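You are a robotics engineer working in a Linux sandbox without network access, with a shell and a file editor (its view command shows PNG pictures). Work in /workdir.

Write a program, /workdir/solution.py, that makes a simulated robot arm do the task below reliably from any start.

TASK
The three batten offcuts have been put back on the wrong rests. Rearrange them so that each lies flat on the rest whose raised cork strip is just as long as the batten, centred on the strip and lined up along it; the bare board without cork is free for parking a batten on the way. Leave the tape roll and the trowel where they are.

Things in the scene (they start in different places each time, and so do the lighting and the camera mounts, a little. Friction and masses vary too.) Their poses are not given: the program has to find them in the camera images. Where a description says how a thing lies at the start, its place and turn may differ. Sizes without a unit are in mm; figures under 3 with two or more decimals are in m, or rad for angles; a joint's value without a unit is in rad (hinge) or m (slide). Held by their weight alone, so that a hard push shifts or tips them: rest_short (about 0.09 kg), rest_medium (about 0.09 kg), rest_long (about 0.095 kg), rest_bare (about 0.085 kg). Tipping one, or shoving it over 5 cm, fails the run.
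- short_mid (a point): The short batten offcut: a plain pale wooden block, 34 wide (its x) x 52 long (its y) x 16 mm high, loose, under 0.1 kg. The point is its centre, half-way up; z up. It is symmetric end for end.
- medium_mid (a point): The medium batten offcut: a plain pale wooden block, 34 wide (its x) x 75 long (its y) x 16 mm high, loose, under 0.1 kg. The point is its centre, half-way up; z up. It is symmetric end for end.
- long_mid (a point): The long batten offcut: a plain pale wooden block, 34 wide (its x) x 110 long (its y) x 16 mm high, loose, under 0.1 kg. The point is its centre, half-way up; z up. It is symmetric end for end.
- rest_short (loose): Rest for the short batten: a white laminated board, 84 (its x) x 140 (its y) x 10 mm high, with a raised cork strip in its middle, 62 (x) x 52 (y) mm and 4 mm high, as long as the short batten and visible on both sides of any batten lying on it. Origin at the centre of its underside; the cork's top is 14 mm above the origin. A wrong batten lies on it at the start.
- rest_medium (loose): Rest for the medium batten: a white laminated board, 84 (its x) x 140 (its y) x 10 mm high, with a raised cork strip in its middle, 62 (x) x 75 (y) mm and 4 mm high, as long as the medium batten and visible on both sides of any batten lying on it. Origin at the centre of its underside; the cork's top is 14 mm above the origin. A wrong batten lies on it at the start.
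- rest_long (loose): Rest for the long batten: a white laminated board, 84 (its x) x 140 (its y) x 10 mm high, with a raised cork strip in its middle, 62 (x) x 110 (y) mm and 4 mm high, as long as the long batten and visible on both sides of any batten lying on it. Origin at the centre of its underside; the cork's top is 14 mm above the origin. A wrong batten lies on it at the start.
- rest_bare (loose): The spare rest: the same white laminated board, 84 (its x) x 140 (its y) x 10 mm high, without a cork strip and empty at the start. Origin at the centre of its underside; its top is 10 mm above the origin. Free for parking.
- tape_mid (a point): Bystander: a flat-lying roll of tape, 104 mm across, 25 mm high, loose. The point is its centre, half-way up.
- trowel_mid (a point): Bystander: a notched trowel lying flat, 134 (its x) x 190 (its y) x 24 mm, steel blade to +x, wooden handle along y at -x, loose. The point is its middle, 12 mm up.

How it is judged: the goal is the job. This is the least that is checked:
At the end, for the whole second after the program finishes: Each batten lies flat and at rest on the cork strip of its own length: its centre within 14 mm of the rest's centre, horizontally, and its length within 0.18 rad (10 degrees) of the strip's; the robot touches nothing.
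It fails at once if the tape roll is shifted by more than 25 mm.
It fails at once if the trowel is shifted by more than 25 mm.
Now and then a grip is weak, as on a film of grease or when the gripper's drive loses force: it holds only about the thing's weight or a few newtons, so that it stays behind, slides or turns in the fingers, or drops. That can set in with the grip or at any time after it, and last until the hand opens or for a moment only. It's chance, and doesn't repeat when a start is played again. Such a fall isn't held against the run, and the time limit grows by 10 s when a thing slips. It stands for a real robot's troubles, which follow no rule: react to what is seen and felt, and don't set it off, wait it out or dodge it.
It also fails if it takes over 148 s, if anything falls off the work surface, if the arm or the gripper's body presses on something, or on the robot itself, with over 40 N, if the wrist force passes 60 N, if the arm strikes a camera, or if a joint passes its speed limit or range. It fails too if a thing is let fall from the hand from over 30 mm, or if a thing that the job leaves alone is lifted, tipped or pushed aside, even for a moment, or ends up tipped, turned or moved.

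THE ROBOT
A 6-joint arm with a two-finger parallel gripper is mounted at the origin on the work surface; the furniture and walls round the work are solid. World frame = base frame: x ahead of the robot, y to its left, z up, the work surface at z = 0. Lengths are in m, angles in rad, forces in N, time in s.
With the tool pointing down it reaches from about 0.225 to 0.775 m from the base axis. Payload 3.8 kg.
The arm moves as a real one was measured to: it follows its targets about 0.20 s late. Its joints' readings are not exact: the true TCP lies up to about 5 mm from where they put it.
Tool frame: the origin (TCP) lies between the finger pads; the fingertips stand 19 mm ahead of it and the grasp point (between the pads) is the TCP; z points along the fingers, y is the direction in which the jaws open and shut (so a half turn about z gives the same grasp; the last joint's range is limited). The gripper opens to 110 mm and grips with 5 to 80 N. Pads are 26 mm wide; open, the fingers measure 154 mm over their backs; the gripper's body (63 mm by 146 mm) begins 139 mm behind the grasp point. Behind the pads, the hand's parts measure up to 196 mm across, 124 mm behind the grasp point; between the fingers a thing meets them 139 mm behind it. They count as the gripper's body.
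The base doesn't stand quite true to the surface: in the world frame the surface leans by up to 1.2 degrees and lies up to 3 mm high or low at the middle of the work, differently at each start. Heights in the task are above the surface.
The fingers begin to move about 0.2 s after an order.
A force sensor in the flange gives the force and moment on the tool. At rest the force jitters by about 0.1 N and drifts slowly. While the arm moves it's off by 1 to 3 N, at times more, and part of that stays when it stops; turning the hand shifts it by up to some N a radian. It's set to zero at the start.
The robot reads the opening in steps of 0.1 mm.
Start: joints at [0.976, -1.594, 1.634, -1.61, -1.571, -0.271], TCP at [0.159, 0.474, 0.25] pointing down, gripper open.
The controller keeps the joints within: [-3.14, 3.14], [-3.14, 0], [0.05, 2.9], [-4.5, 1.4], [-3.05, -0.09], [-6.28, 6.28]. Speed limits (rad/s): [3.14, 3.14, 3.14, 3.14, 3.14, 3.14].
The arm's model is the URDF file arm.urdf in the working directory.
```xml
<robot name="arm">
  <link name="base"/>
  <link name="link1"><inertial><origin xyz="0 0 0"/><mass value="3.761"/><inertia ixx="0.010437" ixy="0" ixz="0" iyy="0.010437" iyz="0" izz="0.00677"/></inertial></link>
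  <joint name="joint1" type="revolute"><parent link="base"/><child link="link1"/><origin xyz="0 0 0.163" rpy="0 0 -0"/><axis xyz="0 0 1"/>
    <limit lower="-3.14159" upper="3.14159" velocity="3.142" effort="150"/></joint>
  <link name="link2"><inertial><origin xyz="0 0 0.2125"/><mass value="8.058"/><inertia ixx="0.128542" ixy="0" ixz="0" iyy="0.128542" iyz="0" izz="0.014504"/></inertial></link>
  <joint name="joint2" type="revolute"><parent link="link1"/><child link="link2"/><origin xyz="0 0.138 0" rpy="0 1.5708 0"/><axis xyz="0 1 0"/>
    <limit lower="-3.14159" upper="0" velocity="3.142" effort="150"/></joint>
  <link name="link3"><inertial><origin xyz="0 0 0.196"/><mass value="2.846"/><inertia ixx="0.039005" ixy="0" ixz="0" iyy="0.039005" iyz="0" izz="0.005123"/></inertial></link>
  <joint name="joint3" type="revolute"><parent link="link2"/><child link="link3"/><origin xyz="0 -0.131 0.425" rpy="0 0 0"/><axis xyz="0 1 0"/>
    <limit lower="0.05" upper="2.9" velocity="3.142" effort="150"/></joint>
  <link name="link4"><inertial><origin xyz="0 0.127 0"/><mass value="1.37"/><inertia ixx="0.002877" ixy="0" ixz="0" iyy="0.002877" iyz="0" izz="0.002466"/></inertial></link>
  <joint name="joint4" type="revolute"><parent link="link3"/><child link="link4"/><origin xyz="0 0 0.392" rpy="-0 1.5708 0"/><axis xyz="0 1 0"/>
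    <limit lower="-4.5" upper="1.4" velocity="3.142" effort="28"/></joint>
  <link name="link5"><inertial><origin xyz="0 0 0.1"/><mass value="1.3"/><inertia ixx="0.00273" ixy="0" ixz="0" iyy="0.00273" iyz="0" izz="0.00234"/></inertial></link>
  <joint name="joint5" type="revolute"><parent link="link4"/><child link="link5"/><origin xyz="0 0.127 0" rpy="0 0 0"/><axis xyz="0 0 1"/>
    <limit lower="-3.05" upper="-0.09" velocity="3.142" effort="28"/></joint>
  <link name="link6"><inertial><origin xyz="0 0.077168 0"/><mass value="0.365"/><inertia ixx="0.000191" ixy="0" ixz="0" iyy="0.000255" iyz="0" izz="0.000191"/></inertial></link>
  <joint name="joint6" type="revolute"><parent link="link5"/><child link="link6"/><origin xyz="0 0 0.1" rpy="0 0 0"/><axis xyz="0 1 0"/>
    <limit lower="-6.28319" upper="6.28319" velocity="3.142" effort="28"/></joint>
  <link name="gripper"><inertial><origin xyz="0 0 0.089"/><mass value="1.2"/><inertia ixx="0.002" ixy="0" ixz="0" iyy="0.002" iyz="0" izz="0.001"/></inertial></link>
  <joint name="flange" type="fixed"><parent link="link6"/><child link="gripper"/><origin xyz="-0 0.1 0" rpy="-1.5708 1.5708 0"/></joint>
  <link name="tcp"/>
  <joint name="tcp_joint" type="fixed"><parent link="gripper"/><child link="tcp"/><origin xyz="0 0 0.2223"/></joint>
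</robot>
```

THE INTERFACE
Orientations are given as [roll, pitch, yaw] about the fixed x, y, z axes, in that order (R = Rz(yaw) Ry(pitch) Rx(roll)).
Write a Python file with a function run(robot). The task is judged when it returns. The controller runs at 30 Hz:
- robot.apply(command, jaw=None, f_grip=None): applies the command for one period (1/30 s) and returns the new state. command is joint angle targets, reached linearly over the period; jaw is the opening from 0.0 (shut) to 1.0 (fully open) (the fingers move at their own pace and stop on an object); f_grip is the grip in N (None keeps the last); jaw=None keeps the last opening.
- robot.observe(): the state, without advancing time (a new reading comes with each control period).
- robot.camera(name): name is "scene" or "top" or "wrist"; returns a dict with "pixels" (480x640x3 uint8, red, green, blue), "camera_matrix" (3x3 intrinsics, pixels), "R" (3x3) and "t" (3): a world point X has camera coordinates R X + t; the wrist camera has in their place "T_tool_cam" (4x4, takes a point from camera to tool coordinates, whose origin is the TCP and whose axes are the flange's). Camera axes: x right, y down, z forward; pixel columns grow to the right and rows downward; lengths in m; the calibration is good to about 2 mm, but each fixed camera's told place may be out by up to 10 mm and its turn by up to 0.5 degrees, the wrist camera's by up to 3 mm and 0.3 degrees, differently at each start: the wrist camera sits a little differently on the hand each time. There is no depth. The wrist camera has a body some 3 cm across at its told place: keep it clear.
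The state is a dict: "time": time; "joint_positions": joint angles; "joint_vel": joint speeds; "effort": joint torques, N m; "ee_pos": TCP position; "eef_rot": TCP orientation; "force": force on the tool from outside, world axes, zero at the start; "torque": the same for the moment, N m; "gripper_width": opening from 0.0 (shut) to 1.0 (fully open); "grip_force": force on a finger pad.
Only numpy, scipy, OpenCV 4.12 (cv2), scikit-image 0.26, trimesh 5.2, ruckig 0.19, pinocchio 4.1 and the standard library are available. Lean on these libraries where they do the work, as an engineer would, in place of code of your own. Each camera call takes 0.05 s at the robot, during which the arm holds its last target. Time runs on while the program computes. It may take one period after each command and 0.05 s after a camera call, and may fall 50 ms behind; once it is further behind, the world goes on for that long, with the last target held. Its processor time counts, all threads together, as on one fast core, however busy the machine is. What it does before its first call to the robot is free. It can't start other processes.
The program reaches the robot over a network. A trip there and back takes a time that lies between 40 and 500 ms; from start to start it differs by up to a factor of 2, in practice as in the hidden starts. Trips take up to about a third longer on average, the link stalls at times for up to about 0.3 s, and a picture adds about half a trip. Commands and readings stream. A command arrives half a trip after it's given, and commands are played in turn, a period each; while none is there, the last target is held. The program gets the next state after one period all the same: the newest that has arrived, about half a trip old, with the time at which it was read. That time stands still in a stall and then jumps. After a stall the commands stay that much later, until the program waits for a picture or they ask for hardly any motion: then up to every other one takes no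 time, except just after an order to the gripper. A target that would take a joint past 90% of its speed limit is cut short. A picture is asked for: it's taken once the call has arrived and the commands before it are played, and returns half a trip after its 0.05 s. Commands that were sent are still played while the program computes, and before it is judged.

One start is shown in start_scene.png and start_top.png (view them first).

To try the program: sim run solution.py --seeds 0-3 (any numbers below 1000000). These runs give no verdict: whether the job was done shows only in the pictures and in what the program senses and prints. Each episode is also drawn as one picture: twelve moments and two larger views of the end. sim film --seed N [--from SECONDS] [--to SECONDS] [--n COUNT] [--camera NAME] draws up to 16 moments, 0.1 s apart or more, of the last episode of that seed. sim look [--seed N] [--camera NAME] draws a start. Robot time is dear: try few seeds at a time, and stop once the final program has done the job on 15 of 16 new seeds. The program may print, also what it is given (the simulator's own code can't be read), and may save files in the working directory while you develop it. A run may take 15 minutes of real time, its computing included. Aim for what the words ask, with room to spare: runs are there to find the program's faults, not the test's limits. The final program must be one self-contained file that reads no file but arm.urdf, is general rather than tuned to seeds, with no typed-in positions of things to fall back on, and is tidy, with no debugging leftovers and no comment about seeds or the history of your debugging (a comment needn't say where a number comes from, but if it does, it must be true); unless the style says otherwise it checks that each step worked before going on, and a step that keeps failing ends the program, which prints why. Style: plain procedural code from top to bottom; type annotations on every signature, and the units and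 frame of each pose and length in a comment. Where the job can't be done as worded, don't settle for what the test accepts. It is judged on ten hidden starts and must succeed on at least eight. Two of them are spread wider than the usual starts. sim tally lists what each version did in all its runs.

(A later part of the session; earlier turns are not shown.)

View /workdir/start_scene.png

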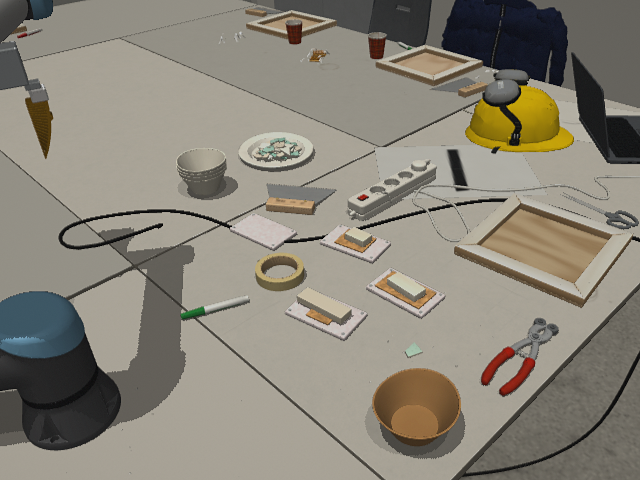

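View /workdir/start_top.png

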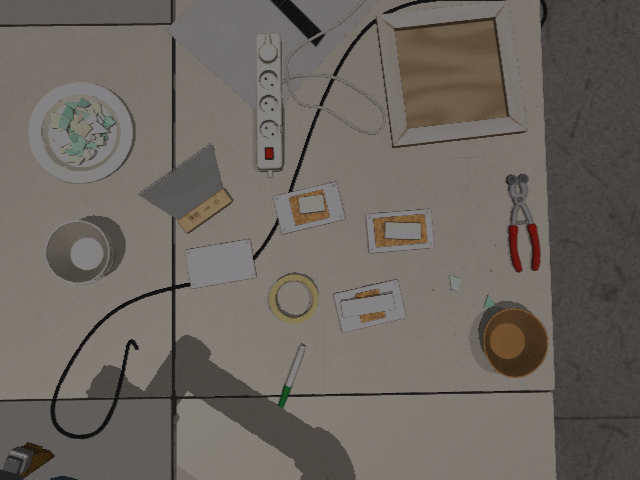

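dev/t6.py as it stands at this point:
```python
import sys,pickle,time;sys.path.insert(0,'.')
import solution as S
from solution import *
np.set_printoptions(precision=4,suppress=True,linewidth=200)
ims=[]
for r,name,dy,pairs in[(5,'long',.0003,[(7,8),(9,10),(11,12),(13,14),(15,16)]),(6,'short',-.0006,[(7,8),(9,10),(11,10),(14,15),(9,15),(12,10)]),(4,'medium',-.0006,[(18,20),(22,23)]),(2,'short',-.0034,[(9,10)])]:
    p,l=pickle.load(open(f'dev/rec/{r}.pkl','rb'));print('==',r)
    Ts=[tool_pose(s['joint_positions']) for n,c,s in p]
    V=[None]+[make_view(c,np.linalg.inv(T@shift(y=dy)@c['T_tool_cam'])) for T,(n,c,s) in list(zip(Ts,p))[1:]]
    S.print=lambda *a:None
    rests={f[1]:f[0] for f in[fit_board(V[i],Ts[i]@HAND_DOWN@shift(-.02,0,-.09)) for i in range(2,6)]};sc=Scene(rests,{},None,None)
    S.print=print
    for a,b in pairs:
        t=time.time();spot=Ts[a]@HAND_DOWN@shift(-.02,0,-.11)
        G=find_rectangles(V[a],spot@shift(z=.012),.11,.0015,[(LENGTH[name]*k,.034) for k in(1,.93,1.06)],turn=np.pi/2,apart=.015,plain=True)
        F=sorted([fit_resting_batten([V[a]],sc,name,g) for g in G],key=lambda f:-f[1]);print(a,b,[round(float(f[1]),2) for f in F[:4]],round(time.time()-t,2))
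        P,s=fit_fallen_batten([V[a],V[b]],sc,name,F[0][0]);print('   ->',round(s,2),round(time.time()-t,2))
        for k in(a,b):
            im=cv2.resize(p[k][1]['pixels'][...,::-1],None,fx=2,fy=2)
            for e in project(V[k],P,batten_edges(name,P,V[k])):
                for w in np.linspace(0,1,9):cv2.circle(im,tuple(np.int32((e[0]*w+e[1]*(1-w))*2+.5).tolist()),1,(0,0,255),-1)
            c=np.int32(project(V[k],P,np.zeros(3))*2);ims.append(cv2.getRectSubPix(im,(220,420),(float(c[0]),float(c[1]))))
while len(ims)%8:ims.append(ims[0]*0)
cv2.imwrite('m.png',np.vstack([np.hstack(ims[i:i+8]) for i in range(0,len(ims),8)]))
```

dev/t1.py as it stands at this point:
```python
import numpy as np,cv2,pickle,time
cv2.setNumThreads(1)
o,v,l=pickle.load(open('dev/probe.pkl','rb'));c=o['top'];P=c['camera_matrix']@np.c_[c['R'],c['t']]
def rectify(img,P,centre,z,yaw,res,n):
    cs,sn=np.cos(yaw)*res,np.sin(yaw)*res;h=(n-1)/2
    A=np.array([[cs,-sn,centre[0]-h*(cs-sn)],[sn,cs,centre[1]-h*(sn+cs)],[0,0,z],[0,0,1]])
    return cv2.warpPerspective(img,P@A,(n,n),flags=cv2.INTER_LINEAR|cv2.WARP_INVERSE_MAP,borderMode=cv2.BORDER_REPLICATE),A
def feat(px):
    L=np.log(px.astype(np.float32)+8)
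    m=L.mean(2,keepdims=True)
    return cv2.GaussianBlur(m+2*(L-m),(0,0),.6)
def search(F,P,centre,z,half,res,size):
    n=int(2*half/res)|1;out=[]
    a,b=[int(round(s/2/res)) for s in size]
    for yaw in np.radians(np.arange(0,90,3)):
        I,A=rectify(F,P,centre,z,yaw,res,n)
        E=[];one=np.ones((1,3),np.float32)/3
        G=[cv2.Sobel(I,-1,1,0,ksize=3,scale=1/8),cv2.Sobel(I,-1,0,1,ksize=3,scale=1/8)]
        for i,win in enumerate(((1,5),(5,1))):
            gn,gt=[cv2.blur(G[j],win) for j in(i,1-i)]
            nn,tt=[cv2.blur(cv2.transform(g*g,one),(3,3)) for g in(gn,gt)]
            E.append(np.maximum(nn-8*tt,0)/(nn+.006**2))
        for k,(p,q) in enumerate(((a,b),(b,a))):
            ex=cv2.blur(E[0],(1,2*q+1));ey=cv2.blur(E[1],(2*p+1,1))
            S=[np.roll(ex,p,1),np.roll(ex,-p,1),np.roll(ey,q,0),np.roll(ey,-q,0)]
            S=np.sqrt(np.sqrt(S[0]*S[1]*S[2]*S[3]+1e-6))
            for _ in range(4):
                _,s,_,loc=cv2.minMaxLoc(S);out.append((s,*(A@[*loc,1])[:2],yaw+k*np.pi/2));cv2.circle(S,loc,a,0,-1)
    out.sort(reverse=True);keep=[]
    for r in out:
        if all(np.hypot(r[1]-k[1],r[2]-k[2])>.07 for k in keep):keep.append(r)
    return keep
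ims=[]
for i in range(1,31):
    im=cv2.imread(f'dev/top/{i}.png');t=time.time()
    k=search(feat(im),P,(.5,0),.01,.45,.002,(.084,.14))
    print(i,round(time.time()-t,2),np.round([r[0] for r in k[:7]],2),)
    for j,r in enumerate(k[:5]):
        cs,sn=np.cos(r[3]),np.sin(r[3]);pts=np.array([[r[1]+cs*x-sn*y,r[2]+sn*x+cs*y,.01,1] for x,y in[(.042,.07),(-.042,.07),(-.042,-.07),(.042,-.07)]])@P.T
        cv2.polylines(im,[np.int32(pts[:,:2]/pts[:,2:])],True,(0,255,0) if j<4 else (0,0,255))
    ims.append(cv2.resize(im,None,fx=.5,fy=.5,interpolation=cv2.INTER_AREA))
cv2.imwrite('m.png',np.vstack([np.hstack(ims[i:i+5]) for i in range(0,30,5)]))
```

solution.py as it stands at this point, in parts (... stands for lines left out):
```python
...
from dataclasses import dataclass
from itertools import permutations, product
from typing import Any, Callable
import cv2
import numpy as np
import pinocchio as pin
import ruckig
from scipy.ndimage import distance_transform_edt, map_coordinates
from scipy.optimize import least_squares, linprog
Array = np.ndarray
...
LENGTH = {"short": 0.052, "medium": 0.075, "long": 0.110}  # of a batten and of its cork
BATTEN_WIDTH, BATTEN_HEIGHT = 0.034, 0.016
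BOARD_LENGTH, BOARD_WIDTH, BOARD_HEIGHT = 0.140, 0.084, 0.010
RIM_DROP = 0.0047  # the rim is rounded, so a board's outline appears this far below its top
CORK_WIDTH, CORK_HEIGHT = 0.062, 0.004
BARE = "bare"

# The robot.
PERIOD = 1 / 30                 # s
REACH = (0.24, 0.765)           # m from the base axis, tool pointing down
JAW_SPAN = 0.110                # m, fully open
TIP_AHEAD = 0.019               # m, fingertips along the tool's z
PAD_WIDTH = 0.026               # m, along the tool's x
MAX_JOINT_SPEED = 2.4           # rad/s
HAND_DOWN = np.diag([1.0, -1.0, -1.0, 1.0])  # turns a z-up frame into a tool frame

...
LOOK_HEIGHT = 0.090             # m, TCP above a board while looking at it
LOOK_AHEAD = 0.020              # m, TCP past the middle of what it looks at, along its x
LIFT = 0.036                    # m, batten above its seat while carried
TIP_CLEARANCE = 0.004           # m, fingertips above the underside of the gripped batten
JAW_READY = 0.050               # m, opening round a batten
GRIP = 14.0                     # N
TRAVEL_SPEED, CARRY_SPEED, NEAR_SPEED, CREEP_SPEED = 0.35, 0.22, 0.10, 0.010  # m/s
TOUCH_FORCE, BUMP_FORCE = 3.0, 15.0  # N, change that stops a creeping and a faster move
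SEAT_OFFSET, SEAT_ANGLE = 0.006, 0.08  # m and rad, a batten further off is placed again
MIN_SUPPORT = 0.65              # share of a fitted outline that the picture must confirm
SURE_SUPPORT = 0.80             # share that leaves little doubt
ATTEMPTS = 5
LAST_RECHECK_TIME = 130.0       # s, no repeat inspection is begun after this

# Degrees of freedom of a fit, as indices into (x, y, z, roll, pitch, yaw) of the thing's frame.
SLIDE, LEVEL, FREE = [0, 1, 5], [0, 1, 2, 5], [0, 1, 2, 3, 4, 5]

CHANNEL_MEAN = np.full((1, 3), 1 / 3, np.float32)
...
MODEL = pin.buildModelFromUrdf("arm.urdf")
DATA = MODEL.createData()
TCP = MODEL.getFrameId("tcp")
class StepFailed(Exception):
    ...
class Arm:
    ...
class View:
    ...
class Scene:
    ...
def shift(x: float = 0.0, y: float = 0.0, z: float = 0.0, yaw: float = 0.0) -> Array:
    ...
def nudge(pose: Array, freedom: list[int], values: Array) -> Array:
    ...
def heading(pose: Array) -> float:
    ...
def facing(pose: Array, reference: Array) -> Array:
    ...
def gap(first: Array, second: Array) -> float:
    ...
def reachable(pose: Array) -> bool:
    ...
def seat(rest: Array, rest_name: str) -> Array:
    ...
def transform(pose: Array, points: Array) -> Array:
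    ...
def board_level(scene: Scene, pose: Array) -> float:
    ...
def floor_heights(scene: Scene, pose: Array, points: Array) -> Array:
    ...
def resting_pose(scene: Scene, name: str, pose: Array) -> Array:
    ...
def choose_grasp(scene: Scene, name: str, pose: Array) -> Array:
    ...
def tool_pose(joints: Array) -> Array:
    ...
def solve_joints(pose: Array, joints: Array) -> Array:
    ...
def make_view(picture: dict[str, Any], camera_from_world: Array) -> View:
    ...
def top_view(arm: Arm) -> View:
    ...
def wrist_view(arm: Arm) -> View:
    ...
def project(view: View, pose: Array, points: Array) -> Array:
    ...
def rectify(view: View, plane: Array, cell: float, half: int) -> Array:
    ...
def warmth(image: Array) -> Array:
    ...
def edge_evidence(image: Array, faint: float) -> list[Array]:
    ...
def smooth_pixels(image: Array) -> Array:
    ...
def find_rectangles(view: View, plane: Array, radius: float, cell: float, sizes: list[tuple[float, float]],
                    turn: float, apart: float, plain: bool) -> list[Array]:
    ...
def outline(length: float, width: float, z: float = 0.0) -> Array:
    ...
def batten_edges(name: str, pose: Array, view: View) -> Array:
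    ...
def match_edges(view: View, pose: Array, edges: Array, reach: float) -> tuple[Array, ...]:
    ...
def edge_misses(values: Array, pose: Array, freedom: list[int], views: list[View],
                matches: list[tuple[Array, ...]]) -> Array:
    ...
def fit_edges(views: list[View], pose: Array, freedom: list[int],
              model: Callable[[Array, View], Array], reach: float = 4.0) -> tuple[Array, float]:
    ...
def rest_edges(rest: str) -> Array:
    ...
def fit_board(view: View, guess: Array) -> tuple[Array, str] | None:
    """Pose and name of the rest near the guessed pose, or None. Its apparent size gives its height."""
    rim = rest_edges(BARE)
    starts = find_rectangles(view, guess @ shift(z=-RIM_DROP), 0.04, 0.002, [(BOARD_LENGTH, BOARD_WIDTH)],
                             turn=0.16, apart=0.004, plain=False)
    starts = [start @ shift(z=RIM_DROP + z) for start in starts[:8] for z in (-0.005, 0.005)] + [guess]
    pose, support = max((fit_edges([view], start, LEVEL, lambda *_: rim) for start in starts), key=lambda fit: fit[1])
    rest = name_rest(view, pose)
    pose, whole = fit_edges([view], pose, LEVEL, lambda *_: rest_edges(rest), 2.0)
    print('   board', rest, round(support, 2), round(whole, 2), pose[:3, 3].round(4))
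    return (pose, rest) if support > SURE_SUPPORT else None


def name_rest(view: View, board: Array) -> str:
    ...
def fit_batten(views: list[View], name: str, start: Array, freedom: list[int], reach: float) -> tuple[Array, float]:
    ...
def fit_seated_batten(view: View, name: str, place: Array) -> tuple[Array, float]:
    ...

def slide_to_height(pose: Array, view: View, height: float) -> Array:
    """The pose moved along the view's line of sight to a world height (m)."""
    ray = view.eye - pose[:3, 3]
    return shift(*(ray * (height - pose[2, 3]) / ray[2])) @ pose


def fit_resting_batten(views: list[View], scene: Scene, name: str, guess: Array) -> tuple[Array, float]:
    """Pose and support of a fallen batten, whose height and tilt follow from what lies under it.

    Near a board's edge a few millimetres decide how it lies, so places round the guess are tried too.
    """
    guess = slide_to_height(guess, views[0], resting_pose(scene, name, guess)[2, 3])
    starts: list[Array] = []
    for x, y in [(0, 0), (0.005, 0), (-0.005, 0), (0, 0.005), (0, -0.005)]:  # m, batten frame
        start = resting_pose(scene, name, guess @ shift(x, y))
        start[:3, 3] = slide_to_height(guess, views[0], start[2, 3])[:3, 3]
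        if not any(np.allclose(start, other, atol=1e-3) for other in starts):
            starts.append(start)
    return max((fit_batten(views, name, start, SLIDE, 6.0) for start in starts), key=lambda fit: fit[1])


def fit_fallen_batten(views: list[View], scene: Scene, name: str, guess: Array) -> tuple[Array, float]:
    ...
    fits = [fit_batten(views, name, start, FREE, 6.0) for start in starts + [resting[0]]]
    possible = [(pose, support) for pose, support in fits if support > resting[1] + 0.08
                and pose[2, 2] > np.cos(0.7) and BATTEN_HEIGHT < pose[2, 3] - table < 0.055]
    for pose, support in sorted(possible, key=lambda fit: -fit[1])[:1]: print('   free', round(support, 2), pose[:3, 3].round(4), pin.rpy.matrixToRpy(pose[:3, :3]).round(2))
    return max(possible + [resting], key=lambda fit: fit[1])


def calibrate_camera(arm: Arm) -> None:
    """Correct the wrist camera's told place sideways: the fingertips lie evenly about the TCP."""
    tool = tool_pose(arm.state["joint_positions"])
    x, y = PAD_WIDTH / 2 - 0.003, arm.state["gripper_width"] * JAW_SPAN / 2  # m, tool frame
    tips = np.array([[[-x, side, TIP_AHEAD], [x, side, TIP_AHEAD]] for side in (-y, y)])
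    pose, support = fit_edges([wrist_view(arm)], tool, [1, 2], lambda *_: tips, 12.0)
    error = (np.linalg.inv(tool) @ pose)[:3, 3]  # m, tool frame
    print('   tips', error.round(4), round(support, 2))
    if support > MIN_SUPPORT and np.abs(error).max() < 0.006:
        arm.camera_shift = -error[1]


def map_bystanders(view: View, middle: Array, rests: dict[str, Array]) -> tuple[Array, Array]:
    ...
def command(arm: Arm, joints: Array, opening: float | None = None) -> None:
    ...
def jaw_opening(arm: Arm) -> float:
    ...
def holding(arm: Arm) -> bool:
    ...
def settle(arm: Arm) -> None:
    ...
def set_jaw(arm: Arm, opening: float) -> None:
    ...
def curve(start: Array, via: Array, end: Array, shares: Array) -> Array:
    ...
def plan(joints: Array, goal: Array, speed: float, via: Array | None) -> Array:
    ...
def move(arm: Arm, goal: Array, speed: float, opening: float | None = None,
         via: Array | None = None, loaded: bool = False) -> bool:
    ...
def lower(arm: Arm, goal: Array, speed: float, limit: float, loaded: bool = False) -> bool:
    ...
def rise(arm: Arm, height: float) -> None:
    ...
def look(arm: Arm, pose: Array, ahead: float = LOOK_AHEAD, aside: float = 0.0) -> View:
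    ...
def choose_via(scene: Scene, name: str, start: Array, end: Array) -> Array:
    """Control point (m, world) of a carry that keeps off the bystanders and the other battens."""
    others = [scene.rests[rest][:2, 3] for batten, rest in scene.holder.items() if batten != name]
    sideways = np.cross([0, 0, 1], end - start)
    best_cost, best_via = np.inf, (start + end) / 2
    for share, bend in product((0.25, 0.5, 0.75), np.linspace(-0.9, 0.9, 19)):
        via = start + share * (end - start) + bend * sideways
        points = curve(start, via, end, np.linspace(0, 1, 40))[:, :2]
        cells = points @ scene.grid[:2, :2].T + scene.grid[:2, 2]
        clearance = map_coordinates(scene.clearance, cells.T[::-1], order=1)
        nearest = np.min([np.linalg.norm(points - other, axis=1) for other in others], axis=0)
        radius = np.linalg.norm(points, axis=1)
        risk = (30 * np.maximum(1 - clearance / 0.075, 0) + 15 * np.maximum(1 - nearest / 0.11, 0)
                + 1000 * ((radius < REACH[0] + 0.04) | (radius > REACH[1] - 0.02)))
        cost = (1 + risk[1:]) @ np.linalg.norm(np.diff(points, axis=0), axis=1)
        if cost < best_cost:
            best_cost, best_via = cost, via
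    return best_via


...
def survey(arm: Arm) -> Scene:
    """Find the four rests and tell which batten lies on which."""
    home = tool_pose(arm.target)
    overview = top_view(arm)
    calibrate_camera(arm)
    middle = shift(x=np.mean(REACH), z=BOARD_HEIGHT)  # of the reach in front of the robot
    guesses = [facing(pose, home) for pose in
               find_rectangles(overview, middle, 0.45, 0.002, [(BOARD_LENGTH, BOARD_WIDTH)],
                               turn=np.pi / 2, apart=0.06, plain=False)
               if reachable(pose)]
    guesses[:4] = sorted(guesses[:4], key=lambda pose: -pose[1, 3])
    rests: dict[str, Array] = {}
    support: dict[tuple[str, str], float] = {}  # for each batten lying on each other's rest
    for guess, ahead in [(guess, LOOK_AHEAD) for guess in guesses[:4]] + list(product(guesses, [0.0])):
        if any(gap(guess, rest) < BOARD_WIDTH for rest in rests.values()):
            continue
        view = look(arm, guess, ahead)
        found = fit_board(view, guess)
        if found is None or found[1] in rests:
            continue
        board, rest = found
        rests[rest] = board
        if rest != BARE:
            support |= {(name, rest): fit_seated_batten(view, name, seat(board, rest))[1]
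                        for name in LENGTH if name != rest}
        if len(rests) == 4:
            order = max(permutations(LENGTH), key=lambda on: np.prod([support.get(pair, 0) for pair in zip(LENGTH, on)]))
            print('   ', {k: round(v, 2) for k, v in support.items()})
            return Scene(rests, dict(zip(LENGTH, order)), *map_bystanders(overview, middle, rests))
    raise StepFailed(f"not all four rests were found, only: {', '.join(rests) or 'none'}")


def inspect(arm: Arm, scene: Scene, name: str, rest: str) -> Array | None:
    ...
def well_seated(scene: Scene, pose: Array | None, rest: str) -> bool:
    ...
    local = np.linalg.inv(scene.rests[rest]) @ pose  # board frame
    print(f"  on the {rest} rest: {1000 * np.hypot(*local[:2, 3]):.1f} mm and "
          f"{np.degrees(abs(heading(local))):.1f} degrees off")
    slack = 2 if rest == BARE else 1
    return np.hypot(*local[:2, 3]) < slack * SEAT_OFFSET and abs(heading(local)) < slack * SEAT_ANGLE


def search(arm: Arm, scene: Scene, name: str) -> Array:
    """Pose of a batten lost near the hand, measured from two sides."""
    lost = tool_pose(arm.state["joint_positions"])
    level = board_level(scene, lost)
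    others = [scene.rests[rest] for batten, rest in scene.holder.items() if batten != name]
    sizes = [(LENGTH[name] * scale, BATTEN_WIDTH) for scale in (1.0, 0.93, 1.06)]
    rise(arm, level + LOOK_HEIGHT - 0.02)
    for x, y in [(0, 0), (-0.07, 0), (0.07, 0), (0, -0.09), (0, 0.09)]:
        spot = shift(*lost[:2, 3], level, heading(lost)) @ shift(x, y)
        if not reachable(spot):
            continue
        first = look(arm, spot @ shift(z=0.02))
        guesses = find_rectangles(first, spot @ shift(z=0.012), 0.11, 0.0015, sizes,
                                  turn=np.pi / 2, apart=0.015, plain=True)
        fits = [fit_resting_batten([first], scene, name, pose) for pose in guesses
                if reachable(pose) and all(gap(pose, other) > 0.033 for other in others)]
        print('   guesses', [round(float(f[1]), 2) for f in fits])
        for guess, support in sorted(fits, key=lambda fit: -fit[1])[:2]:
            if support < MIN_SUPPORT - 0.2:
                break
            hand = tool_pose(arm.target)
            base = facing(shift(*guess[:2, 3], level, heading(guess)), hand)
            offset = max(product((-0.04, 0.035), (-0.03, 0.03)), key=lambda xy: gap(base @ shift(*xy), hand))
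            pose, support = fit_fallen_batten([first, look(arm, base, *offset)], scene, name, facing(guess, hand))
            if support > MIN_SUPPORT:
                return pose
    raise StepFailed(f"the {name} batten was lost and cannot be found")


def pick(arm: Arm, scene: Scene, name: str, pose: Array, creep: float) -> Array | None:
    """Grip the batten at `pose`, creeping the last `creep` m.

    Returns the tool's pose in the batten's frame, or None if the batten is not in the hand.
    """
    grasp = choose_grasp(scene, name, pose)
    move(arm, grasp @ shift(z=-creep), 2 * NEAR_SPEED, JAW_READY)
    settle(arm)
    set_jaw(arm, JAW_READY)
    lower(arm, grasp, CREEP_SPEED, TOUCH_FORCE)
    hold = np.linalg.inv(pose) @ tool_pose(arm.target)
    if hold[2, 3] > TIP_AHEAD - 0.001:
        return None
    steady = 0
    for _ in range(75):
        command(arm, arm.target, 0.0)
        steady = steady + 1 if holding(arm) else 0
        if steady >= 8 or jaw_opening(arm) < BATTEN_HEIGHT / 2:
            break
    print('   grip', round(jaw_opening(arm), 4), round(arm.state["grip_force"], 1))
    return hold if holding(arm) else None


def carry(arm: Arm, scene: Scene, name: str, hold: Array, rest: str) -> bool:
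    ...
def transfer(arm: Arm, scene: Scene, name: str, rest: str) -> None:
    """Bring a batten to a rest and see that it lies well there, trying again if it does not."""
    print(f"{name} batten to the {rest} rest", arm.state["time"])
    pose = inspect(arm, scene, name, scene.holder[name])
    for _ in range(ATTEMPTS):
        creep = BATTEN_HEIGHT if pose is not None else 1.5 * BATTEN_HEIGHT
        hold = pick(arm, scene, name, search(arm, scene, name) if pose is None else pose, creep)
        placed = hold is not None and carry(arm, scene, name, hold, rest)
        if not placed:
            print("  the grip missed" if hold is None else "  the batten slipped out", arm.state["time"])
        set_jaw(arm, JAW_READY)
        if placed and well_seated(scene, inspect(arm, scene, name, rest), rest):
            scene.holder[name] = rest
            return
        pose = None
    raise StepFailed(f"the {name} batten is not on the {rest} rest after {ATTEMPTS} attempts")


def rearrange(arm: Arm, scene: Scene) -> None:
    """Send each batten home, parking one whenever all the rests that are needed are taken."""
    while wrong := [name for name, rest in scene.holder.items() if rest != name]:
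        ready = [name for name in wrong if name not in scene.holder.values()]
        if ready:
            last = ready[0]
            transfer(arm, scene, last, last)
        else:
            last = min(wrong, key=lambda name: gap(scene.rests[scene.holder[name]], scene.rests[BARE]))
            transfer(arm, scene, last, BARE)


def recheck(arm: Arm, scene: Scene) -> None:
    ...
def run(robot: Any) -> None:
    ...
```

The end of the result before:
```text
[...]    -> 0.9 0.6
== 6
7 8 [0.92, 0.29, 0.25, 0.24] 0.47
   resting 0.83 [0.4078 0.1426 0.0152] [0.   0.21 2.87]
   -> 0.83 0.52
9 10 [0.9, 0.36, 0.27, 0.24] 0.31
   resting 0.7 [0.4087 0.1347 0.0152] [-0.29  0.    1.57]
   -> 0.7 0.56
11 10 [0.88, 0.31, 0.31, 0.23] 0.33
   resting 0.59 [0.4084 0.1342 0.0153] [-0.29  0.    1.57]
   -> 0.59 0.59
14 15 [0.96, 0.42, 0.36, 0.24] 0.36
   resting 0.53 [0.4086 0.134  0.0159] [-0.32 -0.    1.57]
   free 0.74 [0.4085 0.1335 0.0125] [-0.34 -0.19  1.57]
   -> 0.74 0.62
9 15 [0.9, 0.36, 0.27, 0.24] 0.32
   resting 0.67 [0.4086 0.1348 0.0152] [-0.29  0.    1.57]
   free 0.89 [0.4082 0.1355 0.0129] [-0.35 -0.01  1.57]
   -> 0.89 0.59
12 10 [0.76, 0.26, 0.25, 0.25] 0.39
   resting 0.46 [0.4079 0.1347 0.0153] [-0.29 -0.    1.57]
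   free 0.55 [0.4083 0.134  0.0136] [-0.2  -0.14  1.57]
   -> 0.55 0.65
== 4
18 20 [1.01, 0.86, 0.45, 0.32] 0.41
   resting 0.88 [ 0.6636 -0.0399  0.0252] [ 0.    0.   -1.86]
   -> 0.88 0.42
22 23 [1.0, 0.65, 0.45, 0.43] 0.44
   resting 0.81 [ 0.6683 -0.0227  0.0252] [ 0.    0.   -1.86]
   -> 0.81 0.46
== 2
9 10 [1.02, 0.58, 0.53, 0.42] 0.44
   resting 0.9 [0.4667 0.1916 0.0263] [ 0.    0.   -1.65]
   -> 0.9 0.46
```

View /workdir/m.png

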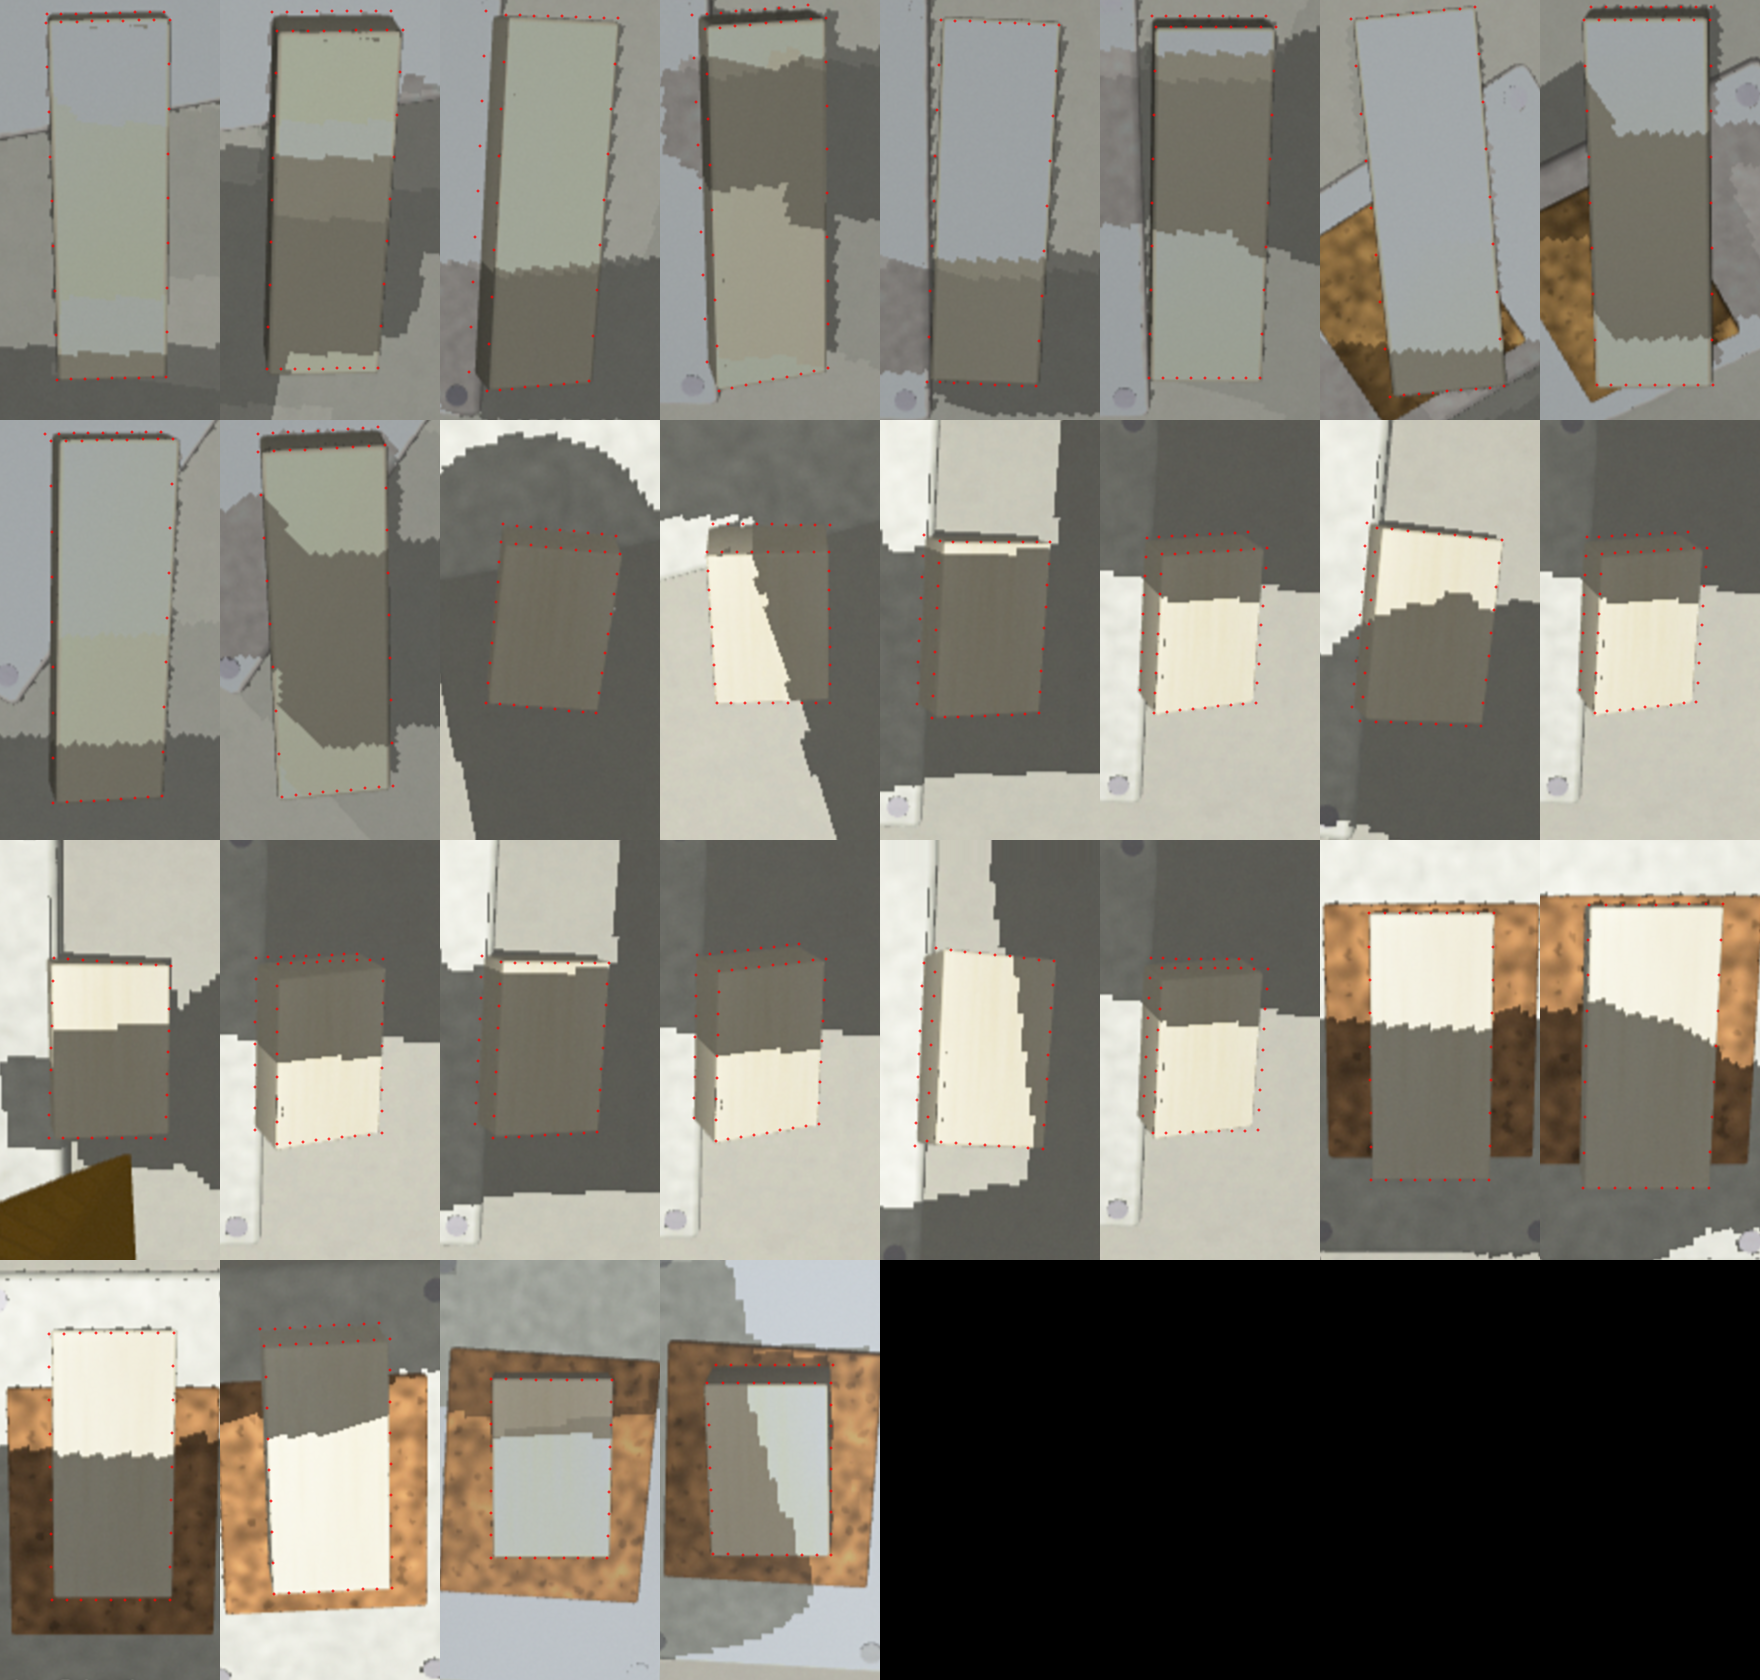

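```bash
cd /workdir; python - <<'E'
s=open('solution.py').read()
def R(a,b):
    global s
    assert s.count(a)==1,a
    s=s.replace(a,b)
def B(a,b,new):
    global s
    i=s.index(a);j=s.index(b,i);s=s[:i]+new+s[j:]
B("def fit_resting_batten(","def calibrate_camera",'''def fit_resting_batten(view: View, scene: Scene, name: str, guess: Array) -> tuple[Array, float]:
    """Pose and support of a fallen batten, whose height and tilt follow from what lies under it.

    Near a board's edge a few millimetres decide how it lies, so places round the guess are tried too.
    """
    guess = slide_to_height(guess, view, resting_pose(scene, name, guess)[2, 3])
    starts: list[Array] = []
    for x, y in [(0, 0), (0.005, 0), (-0.005, 0), (0, 0.005), (0, -0.005)]:  # m, batten frame
        start = resting_pose(scene, name, guess @ shift(x, y))
        start[:3, 3] = slide_to_height(guess, view, start[2, 3])[:3, 3]
        if not any(np.allclose(start, other, atol=1e-3) for other in starts):
            starts.append(start)
    return max((fit_batten([view], name, start, SLIDE, 6.0) for start in starts), key=lambda fit: fit[1])


def confirm_batten(views: list[View], scene: Scene, name: str, guess: Array, support: float) -> Array | None:
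    """Check a fallen batten's pose and support from the first view against the second view.

    If it does not lie on the table or the rests, the two views give its height and tilt.
    """
    again, second_support = fit_resting_batten(views[1], scene, name, guess)
    print('   resting', round(support, 2), round(second_support, 2), round(gap(again, guess), 4), again[:3, 3].round(4), pin.rpy.matrixToRpy(again[:3, :3]).round(2))
    if gap(again, guess) < 0.004 and min(support, second_support) > MIN_SUPPORT:
        return again if second_support > support else guess
    table = board_level(scene, guess) - BOARD_HEIGHT  # m, world height
    level = shift(*guess[:3, 3], heading(guess))
    tilts = np.array([(0, 0), (0.28, 0), (-0.28, 0), (0, 0.22), (0, -0.22)])  # roll and pitch, rad
    starts = [nudge(slide_to_height(level, views[0], table + height), [3, 4], tilt)
              for height, tilt in product((0.018, 0.025, 0.032, 0.041), tilts)]
    fits = [fit_batten(views, name, start, FREE, 6.0) for start in starts]
    for pose, support in sorted(fits, key=lambda fit: -fit[1]):
        if support > MIN_SUPPORT and pose[2, 2] > np.cos(0.7) and BATTEN_HEIGHT < pose[2, 3] - table < 0.055:
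            print('   free', round(support, 2), pose[:3, 3].round(4), pin.rpy.matrixToRpy(pose[:3, :3]).round(2))
            return pose
    return None


''')
R("fit_resting_batten([first], scene","fit_resting_batten(first, scene")
R('''            pose, support = fit_fallen_batten([first, look(arm, base, *offset)], scene, name, facing(guess, hand))
            if support > MIN_SUPPORT:
''','''            pose = confirm_batten([first, look(arm, base, *offset)], scene, name, facing(guess, hand), support)
            if pose is not None:
''')
open('solution.py','w').write(s)
s=open('dev/t6.py').read()
R("fit_resting_batten([V[a]]","fit_resting_batten(V[a]")
R("P,s=fit_fallen_batten([V[a],V[b]],sc,name,F[0][0]);print('   ->',round(s,2),round(time.time()-t,2))","P=confirm_batten([V[a],V[b]],sc,name,*F[0])\n        if P is None:print('NONE');continue")
open('dev/t6.py','w').write(s)
E
python dev/t6.py;  sim run dev/awk_b.py --seeds 3 | grep -v '   board'
```

```text
== 5
7 8 [0.96, 0.22, 0.18, 0.18] 0.51
   resting 0.96 0.95 0.0014 [0.3774 0.1447 0.0241] [-0.    0.11 -3.  ]
9 10 [0.72, 0.34, 0.33, 0.3] 0.44
   resting 0.72 0.91 0.0012 [0.3897 0.1366 0.0246] [-0.32 -0.    1.86]
11 12 [0.95, 0.43, 0.4, 0.3] 0.49
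   resting 0.95 0.99 0.0013 [0.388  0.1376 0.0178] [ 0.   -0.    1.82]
13 14 [0.91, 0.46, 0.36, 0.32] 0.62
   resting 0.91 0.95 0.001 [ 0.6057 -0.0151  0.0291] [ 0.   -0.    2.55]
15 16 [0.97, 0.27, 0.25, 0.24] 0.54
   resting 0.97 1.0 0.0019 [0.3886 0.1698 0.0259] [-0.14  0.09  2.45]
== 6
7 8 [0.92, 0.29, 0.25, 0.24] 0.48
   resting 0.92 0.8 0.0008 [0.408  0.1428 0.0153] [0.   0.21 2.86]
9 10 [0.9, 0.36, 0.27, 0.24] 0.3
   resting 0.9 0.81 0.0012 [0.4093 0.135  0.0154] [-0.29  0.    1.58]
11 10 [0.88, 0.31, 0.31, 0.23] 0.33
   resting 0.88 0.8 0.0021 [0.4093 0.1349 0.0156] [-0.29  0.    1.58]
14 15 [0.96, 0.42, 0.36, 0.24] 0.37
   resting 0.96 0.76 0.0019 [0.409  0.135  0.0153] [-0.29 -0.    1.57]
9 15 [0.9, 0.36, 0.27, 0.24] 0.31
   resting 0.9 0.76 0.0009 [0.409  0.135  0.0153] [-0.29  0.    1.57]
12 10 [0.76, 0.26, 0.25, 0.25] 0.37
   resting 0.76 0.8 0.0022 [0.4093 0.1348 0.0157] [-0.29  0.    1.58]
== 4
18 20 [1.01, 0.86, 0.45, 0.32] 0.38
   resting 1.01 0.86 0.0007 [ 0.6633 -0.0402  0.0252] [ 0.    0.   -1.87]
22 23 [1.0, 0.65, 0.45, 0.43] 0.41
   resting 1.0 0.97 0.0019 [ 0.6676 -0.0229  0.0252] [ 0.    0.   -1.86]
== 2
9 10 [1.02, 0.58, 0.53, 0.42] 0.41
   resting 1.02 1.02 0.0014 [0.4658 0.1914 0.0263] [ 0.    0.   -1.64]
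seed 3: ran (101.08 s, 3.99 s of it while the program computed)
  peaks (forces smoothed over 0.04 s; joint_speed as a share of its limit): {'wrist_N': 12.87, 'joint_speed': 0.46}
  printed:
       tips [ 0.      0.0006 -0.002 ] 1.02
        {('short', 'medium'): 1.02, ('long', 'medium'): np.float32(0.59), ('medium', 'short'): 0.39, ('long', 'short'): 0.95, ('short', 'long'): 0.39, ('medium', 'long'): 1.02}
       seated 1.01
    CASE [0.417 0.144] -0.18 14.2
       grip 0.0319 14.0
    held True
       guesses [0.91, 0.17, 0.28, 0.27, 0.26, 0.22, 0.14, 0.21, 0.21, 0.23]
       resting 0.91 0.8 0.0009 [0.4074 0.1457 0.0163] [-0.    0.24  3.01]
    CASE [0.421 0.134] -1.53 28.3667
       grip 0.0319 14.0
    held True
       guesses [0.89, 0.38, 0.17, 0.21, 0.23, 0.18, 0.24, 0.17, 0.25, 0.13]
       resting 0.89 0.86 0.0008 [0.4098 0.132  0.016 ] [-0.32 -0.    1.57]
    CASE [0.406 0.134] -1.58 42.5917
       grip 0.0321 14.0
    held True
       guesses [1.0, 0.46, 0.19, 0.34, 0.25, 0.36, 0.23, 0.14, 0.23, 0.25]
       resting 1.0 0.98 0.0013 [0.4086 0.1361 0.0094] [ 0.   -0.    1.62]
    CASE [ 0.678 -0.062] -0.86 55.925
       grip 0.0315 14.0
    held True
       guesses [0.98, 0.41, 0.09, 0.19, 0.38, 0.29, 0.36, 0.24, 0.32, 0.35]
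       resting 0.98 0.84 0.0011 [ 0.6772 -0.0601  0.0252] [ 0.   -0.    2.28]
    CASE [0.424 0.164] -0.98 70.0667
       grip 0.032 14.0
    held True
       guesses [0.93, 0.47, 0.33, 0.17, 0.24, 0.23, 0.19, 0.17, 0.21, 0.23]
       resting 0.93 0.92 0.0009 [0.4066 0.1667 0.016 ] [-0.2   0.1   2.02]
       grip 0.0319 14.0
       stop 3.3 0.0019
    True
       seated 0.96
      on the bare rest: 0.3 mm and 0.6 degrees off
    dev/rec/7.pkl
seed 3 drawn, picture: /workdir/pics/film_12_3.png
1 run
```

```bash
cd /workdir; python - <<'E'
import re
s=open('solution.py').read()
def R(a,b):
    global s
    assert s.count(a)==1,a
    s=s.replace(a,b)
s=''.join(l for l in s.splitlines(True) if not re.match(r"\s*print\(('|scene\.holder)",l))
R(', arm.state["time"])\n    pose = inspect',')\n    pose = inspect')
R('"  the batten slipped out", arm.state["time"])','"  the batten slipped out")')
R("SURE_SUPPORT = 0.80             # share that leaves little doubt","MIN_BOARD_SUPPORT = 0.75        # the same for a board, whose outline shows better")
R("support > SURE_SUPPORT","support > MIN_BOARD_SUPPORT")
R("pose, whole = fit_edges","pose, _ = fit_edges")
R("gap(again, guess) < 0.004","gap(again, guess) < 0.006")
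R("return again if second_support > support else guess","return again")
R("REACH = (0.24, 0.765) ","REACH = (0.225, 0.79) ")
R("(radius < REACH[0] + 0.04) | (radius > REACH[1] - 0.02)","(radius < REACH[0] + 0.06) | (radius > REACH[1] - 0.04)")
R("steady >= 8","steady >= 4")
R("product(guesses, [0.0])","product(guesses, [-LOOK_AHEAD])")
R('''def search(arm: Arm, scene: Scene, name: str) -> Array:
    """Pose of a batten lost near the hand, measured from two sides."""
    lost = tool_pose(arm.state["joint_positions"])
''','''def search(arm: Arm, scene: Scene, name: str, lost: Array) -> Array:
    """Pose of a batten last known near the pose `lost`, measured from two sides."""
''')
i=s.index("    pose = inspect(arm, scene, name, scene.holder[name])");j=s.index("    raise StepFailed(f\"the {name} batten is not on")
s=s[:i]+'''    pose = inspect(arm, scene, name, scene.holder[name])
    last_known = scene.rests[scene.holder[name]]
    for _ in range(ATTEMPTS):
        if pose is None:
            hold = pick(arm, scene, name, search(arm, scene, name, last_known), 1.5 * BATTEN_HEIGHT)
        else:
            hold = pick(arm, scene, name, pose, BATTEN_HEIGHT)
        placed = hold is not None and carry(arm, scene, name, hold, rest)
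        last_known = tool_pose(arm.state["joint_positions"])
        if not placed:
            print("  the grip missed" if hold is None else "  the batten slipped out")
        set_jaw(arm, JAW_READY)
        if placed and well_seated(scene, inspect(arm, scene, name, rest), rest):
            scene.holder[name] = rest
            return
        pose = None
'''+s[j:]
R('''            last = ready[0]
            transfer(arm, scene, last, last)
        else:
            last = min(wrong, key=lambda name: gap(scene.rests[scene.holder[name]], scene.rests[BARE]))
            transfer(arm, scene, last, BARE)''','''            transfer(arm, scene, ready[0], ready[0])
        else:
            nearest = min(wrong, key=lambda name: gap(scene.rests[scene.holder[name]], scene.rests[BARE]))
            transfer(arm, scene, nearest, BARE)''')
open('solution.py','w').write(s)
E
cat > dev/t7.py <<'E'
import sys,pickle,time;sys.path.insert(0,'.')
from solution import *
c=pickle.load(open('dev/rec/0.pkl','rb'))[0][0][1];E=np.vstack([np.c_[c['R'],c['t']],[0,0,0,1]]);ims=[]
for i in(1,4,6,8,11,15,16,17,20,24,25,28):
    im=cv2.imread(f'dev/top/{i}.png');v=make_view(dict(c,pixels=im[...,::-1]),E);m=shift(.5,0,.01)
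    G=find_rectangles(v,m,.45,.002,[(.14,.084)],np.pi/2,.06,False)[:4];rests={name_rest(v,g):g for g in G}
    if len(rests)<4:rests=dict(zip(['bare',*LENGTH],G))
    sc=Scene(rests,dict(short='medium',medium='long',long='short'),*map_bystanders(v,m,rests))
    r,cc=np.nonzero(sc.clearance==0);P=np.c_[cc,r,np.ones(len(r))]@np.linalg.inv(sc.grid).T;P[:,2]=.01
    for u in project(v,np.eye(4),P).astype(int):cv2.circle(im,tuple(u.tolist()),0,(255,0,255))
    for n,d in(('long','bare'),('short','short'),('medium','medium'),('long','long')):
        a,b=rests[sc.holder[n]][:3,3],rests[d][:3,3];via=choose_via(sc,n,a,b);sc.holder[n]=d
        cv2.polylines(im,[project(v,np.eye(4),curve(a,via,b,np.linspace(0,1,30))).astype(np.int32)],False,(0,255,0))
    ims.append(im[100:440,100:560])
cv2.imwrite('m.png',np.vstack([np.hstack(ims[i:i+4]) for i in range(0,12,4)]))
E
python dev/t7.py; cat solution.py | sed -n '1,60p'; awk 'length>120' solution.py
```

View /workdir/m.png

```text
"""Move three battens onto the rests whose cork strips match their lengths.

The top camera proposes where the boards are. The wrist camera measures each board, its
cork and its batten by fitting their edges. One batten is parked on the bare board and the
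others go home in turn. Each placement is inspected; a lost batten is found and taken again.

Lengths are in m, angles in rad, forces in N, times in s. A pose is a 4x4 matrix in the
world (base) frame unless said otherwise. The frame of a board or a batten has its origin
at the centre of the top face, x along the length and z up.
"""
from dataclasses import dataclass
from itertools import permutations, product
from typing import Any, Callable

import cv2
import numpy as np
import pinocchio as pin
import ruckig
from scipy.ndimage import distance_transform_edt, map_coordinates
from scipy.optimize import least_squares, linprog

Array = np.ndarray

# The things (m).
LENGTH = {"short": 0.052, "medium": 0.075, "long": 0.110}  # of a batten and of its cork
BATTEN_WIDTH, BATTEN_HEIGHT = 0.034, 0.016
BOARD_LENGTH, BOARD_WIDTH, BOARD_HEIGHT = 0.140, 0.084, 0.010
RIM_DROP = 0.0047  # the rim is rounded, so a board's outline appears this far below its top
CORK_WIDTH, CORK_HEIGHT = 0.062, 0.004
BARE = "bare"

# The robot.
PERIOD = 1 / 30                 # s
REACH = (0.225, 0.79)           # m from the base axis, tool pointing down
JAW_SPAN = 0.110                # m, fully open
TIP_AHEAD = 0.019               # m, fingertips along the tool's z
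PAD_WIDTH = 0.026               # m, along the tool's x
MAX_JOINT_SPEED = 2.4           # rad/s
HAND_DOWN = np.diag([1.0, -1.0, -1.0, 1.0])  # turns a z-up frame into a tool frame

# The handling.
LOOK_HEIGHT = 0.090             # m, TCP above a board while looking at it
LOOK_AHEAD = 0.020              # m, TCP past the middle of what it looks at, along its x
LIFT = 0.036                    # m, batten above its seat while carried
TIP_CLEARANCE = 0.004           # m, fingertips above the underside of the gripped batten
JAW_READY = 0.050               # m, opening round a batten
GRIP = 14.0                     # N
TRAVEL_SPEED, CARRY_SPEED, NEAR_SPEED, CREEP_SPEED = 0.35, 0.22, 0.10, 0.010  # m/s
TOUCH_FORCE, BUMP_FORCE = 3.0, 15.0  # N, change that stops a creeping and a faster move
SEAT_OFFSET, SEAT_ANGLE = 0.006, 0.08  # m and rad, a batten further off is placed again
MIN_SUPPORT = 0.65              # share of a fitted outline that the picture must confirm
MIN_BOARD_SUPPORT = 0.75        # the same for a board, whose outline shows better
ATTEMPTS = 5
LAST_RECHECK_TIME = 130.0       # s, no repeat inspection is begun after this

# Degrees of freedom of a fit, as indices into (x, y, z, roll, pitch, yaw) of the thing's frame.
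SLIDE, LEVEL, FREE = [0, 1, 5], [0, 1, 2, 5], [0, 1, 2, 3, 4, 5]

CHANNEL_MEAN = np.full((1, 3), 1 / 3, np.float32)

            order = max(permutations(LENGTH), key=lambda on: np.prod([support.get(pair, 0) for pair in zip(LENGTH, on)]))
```

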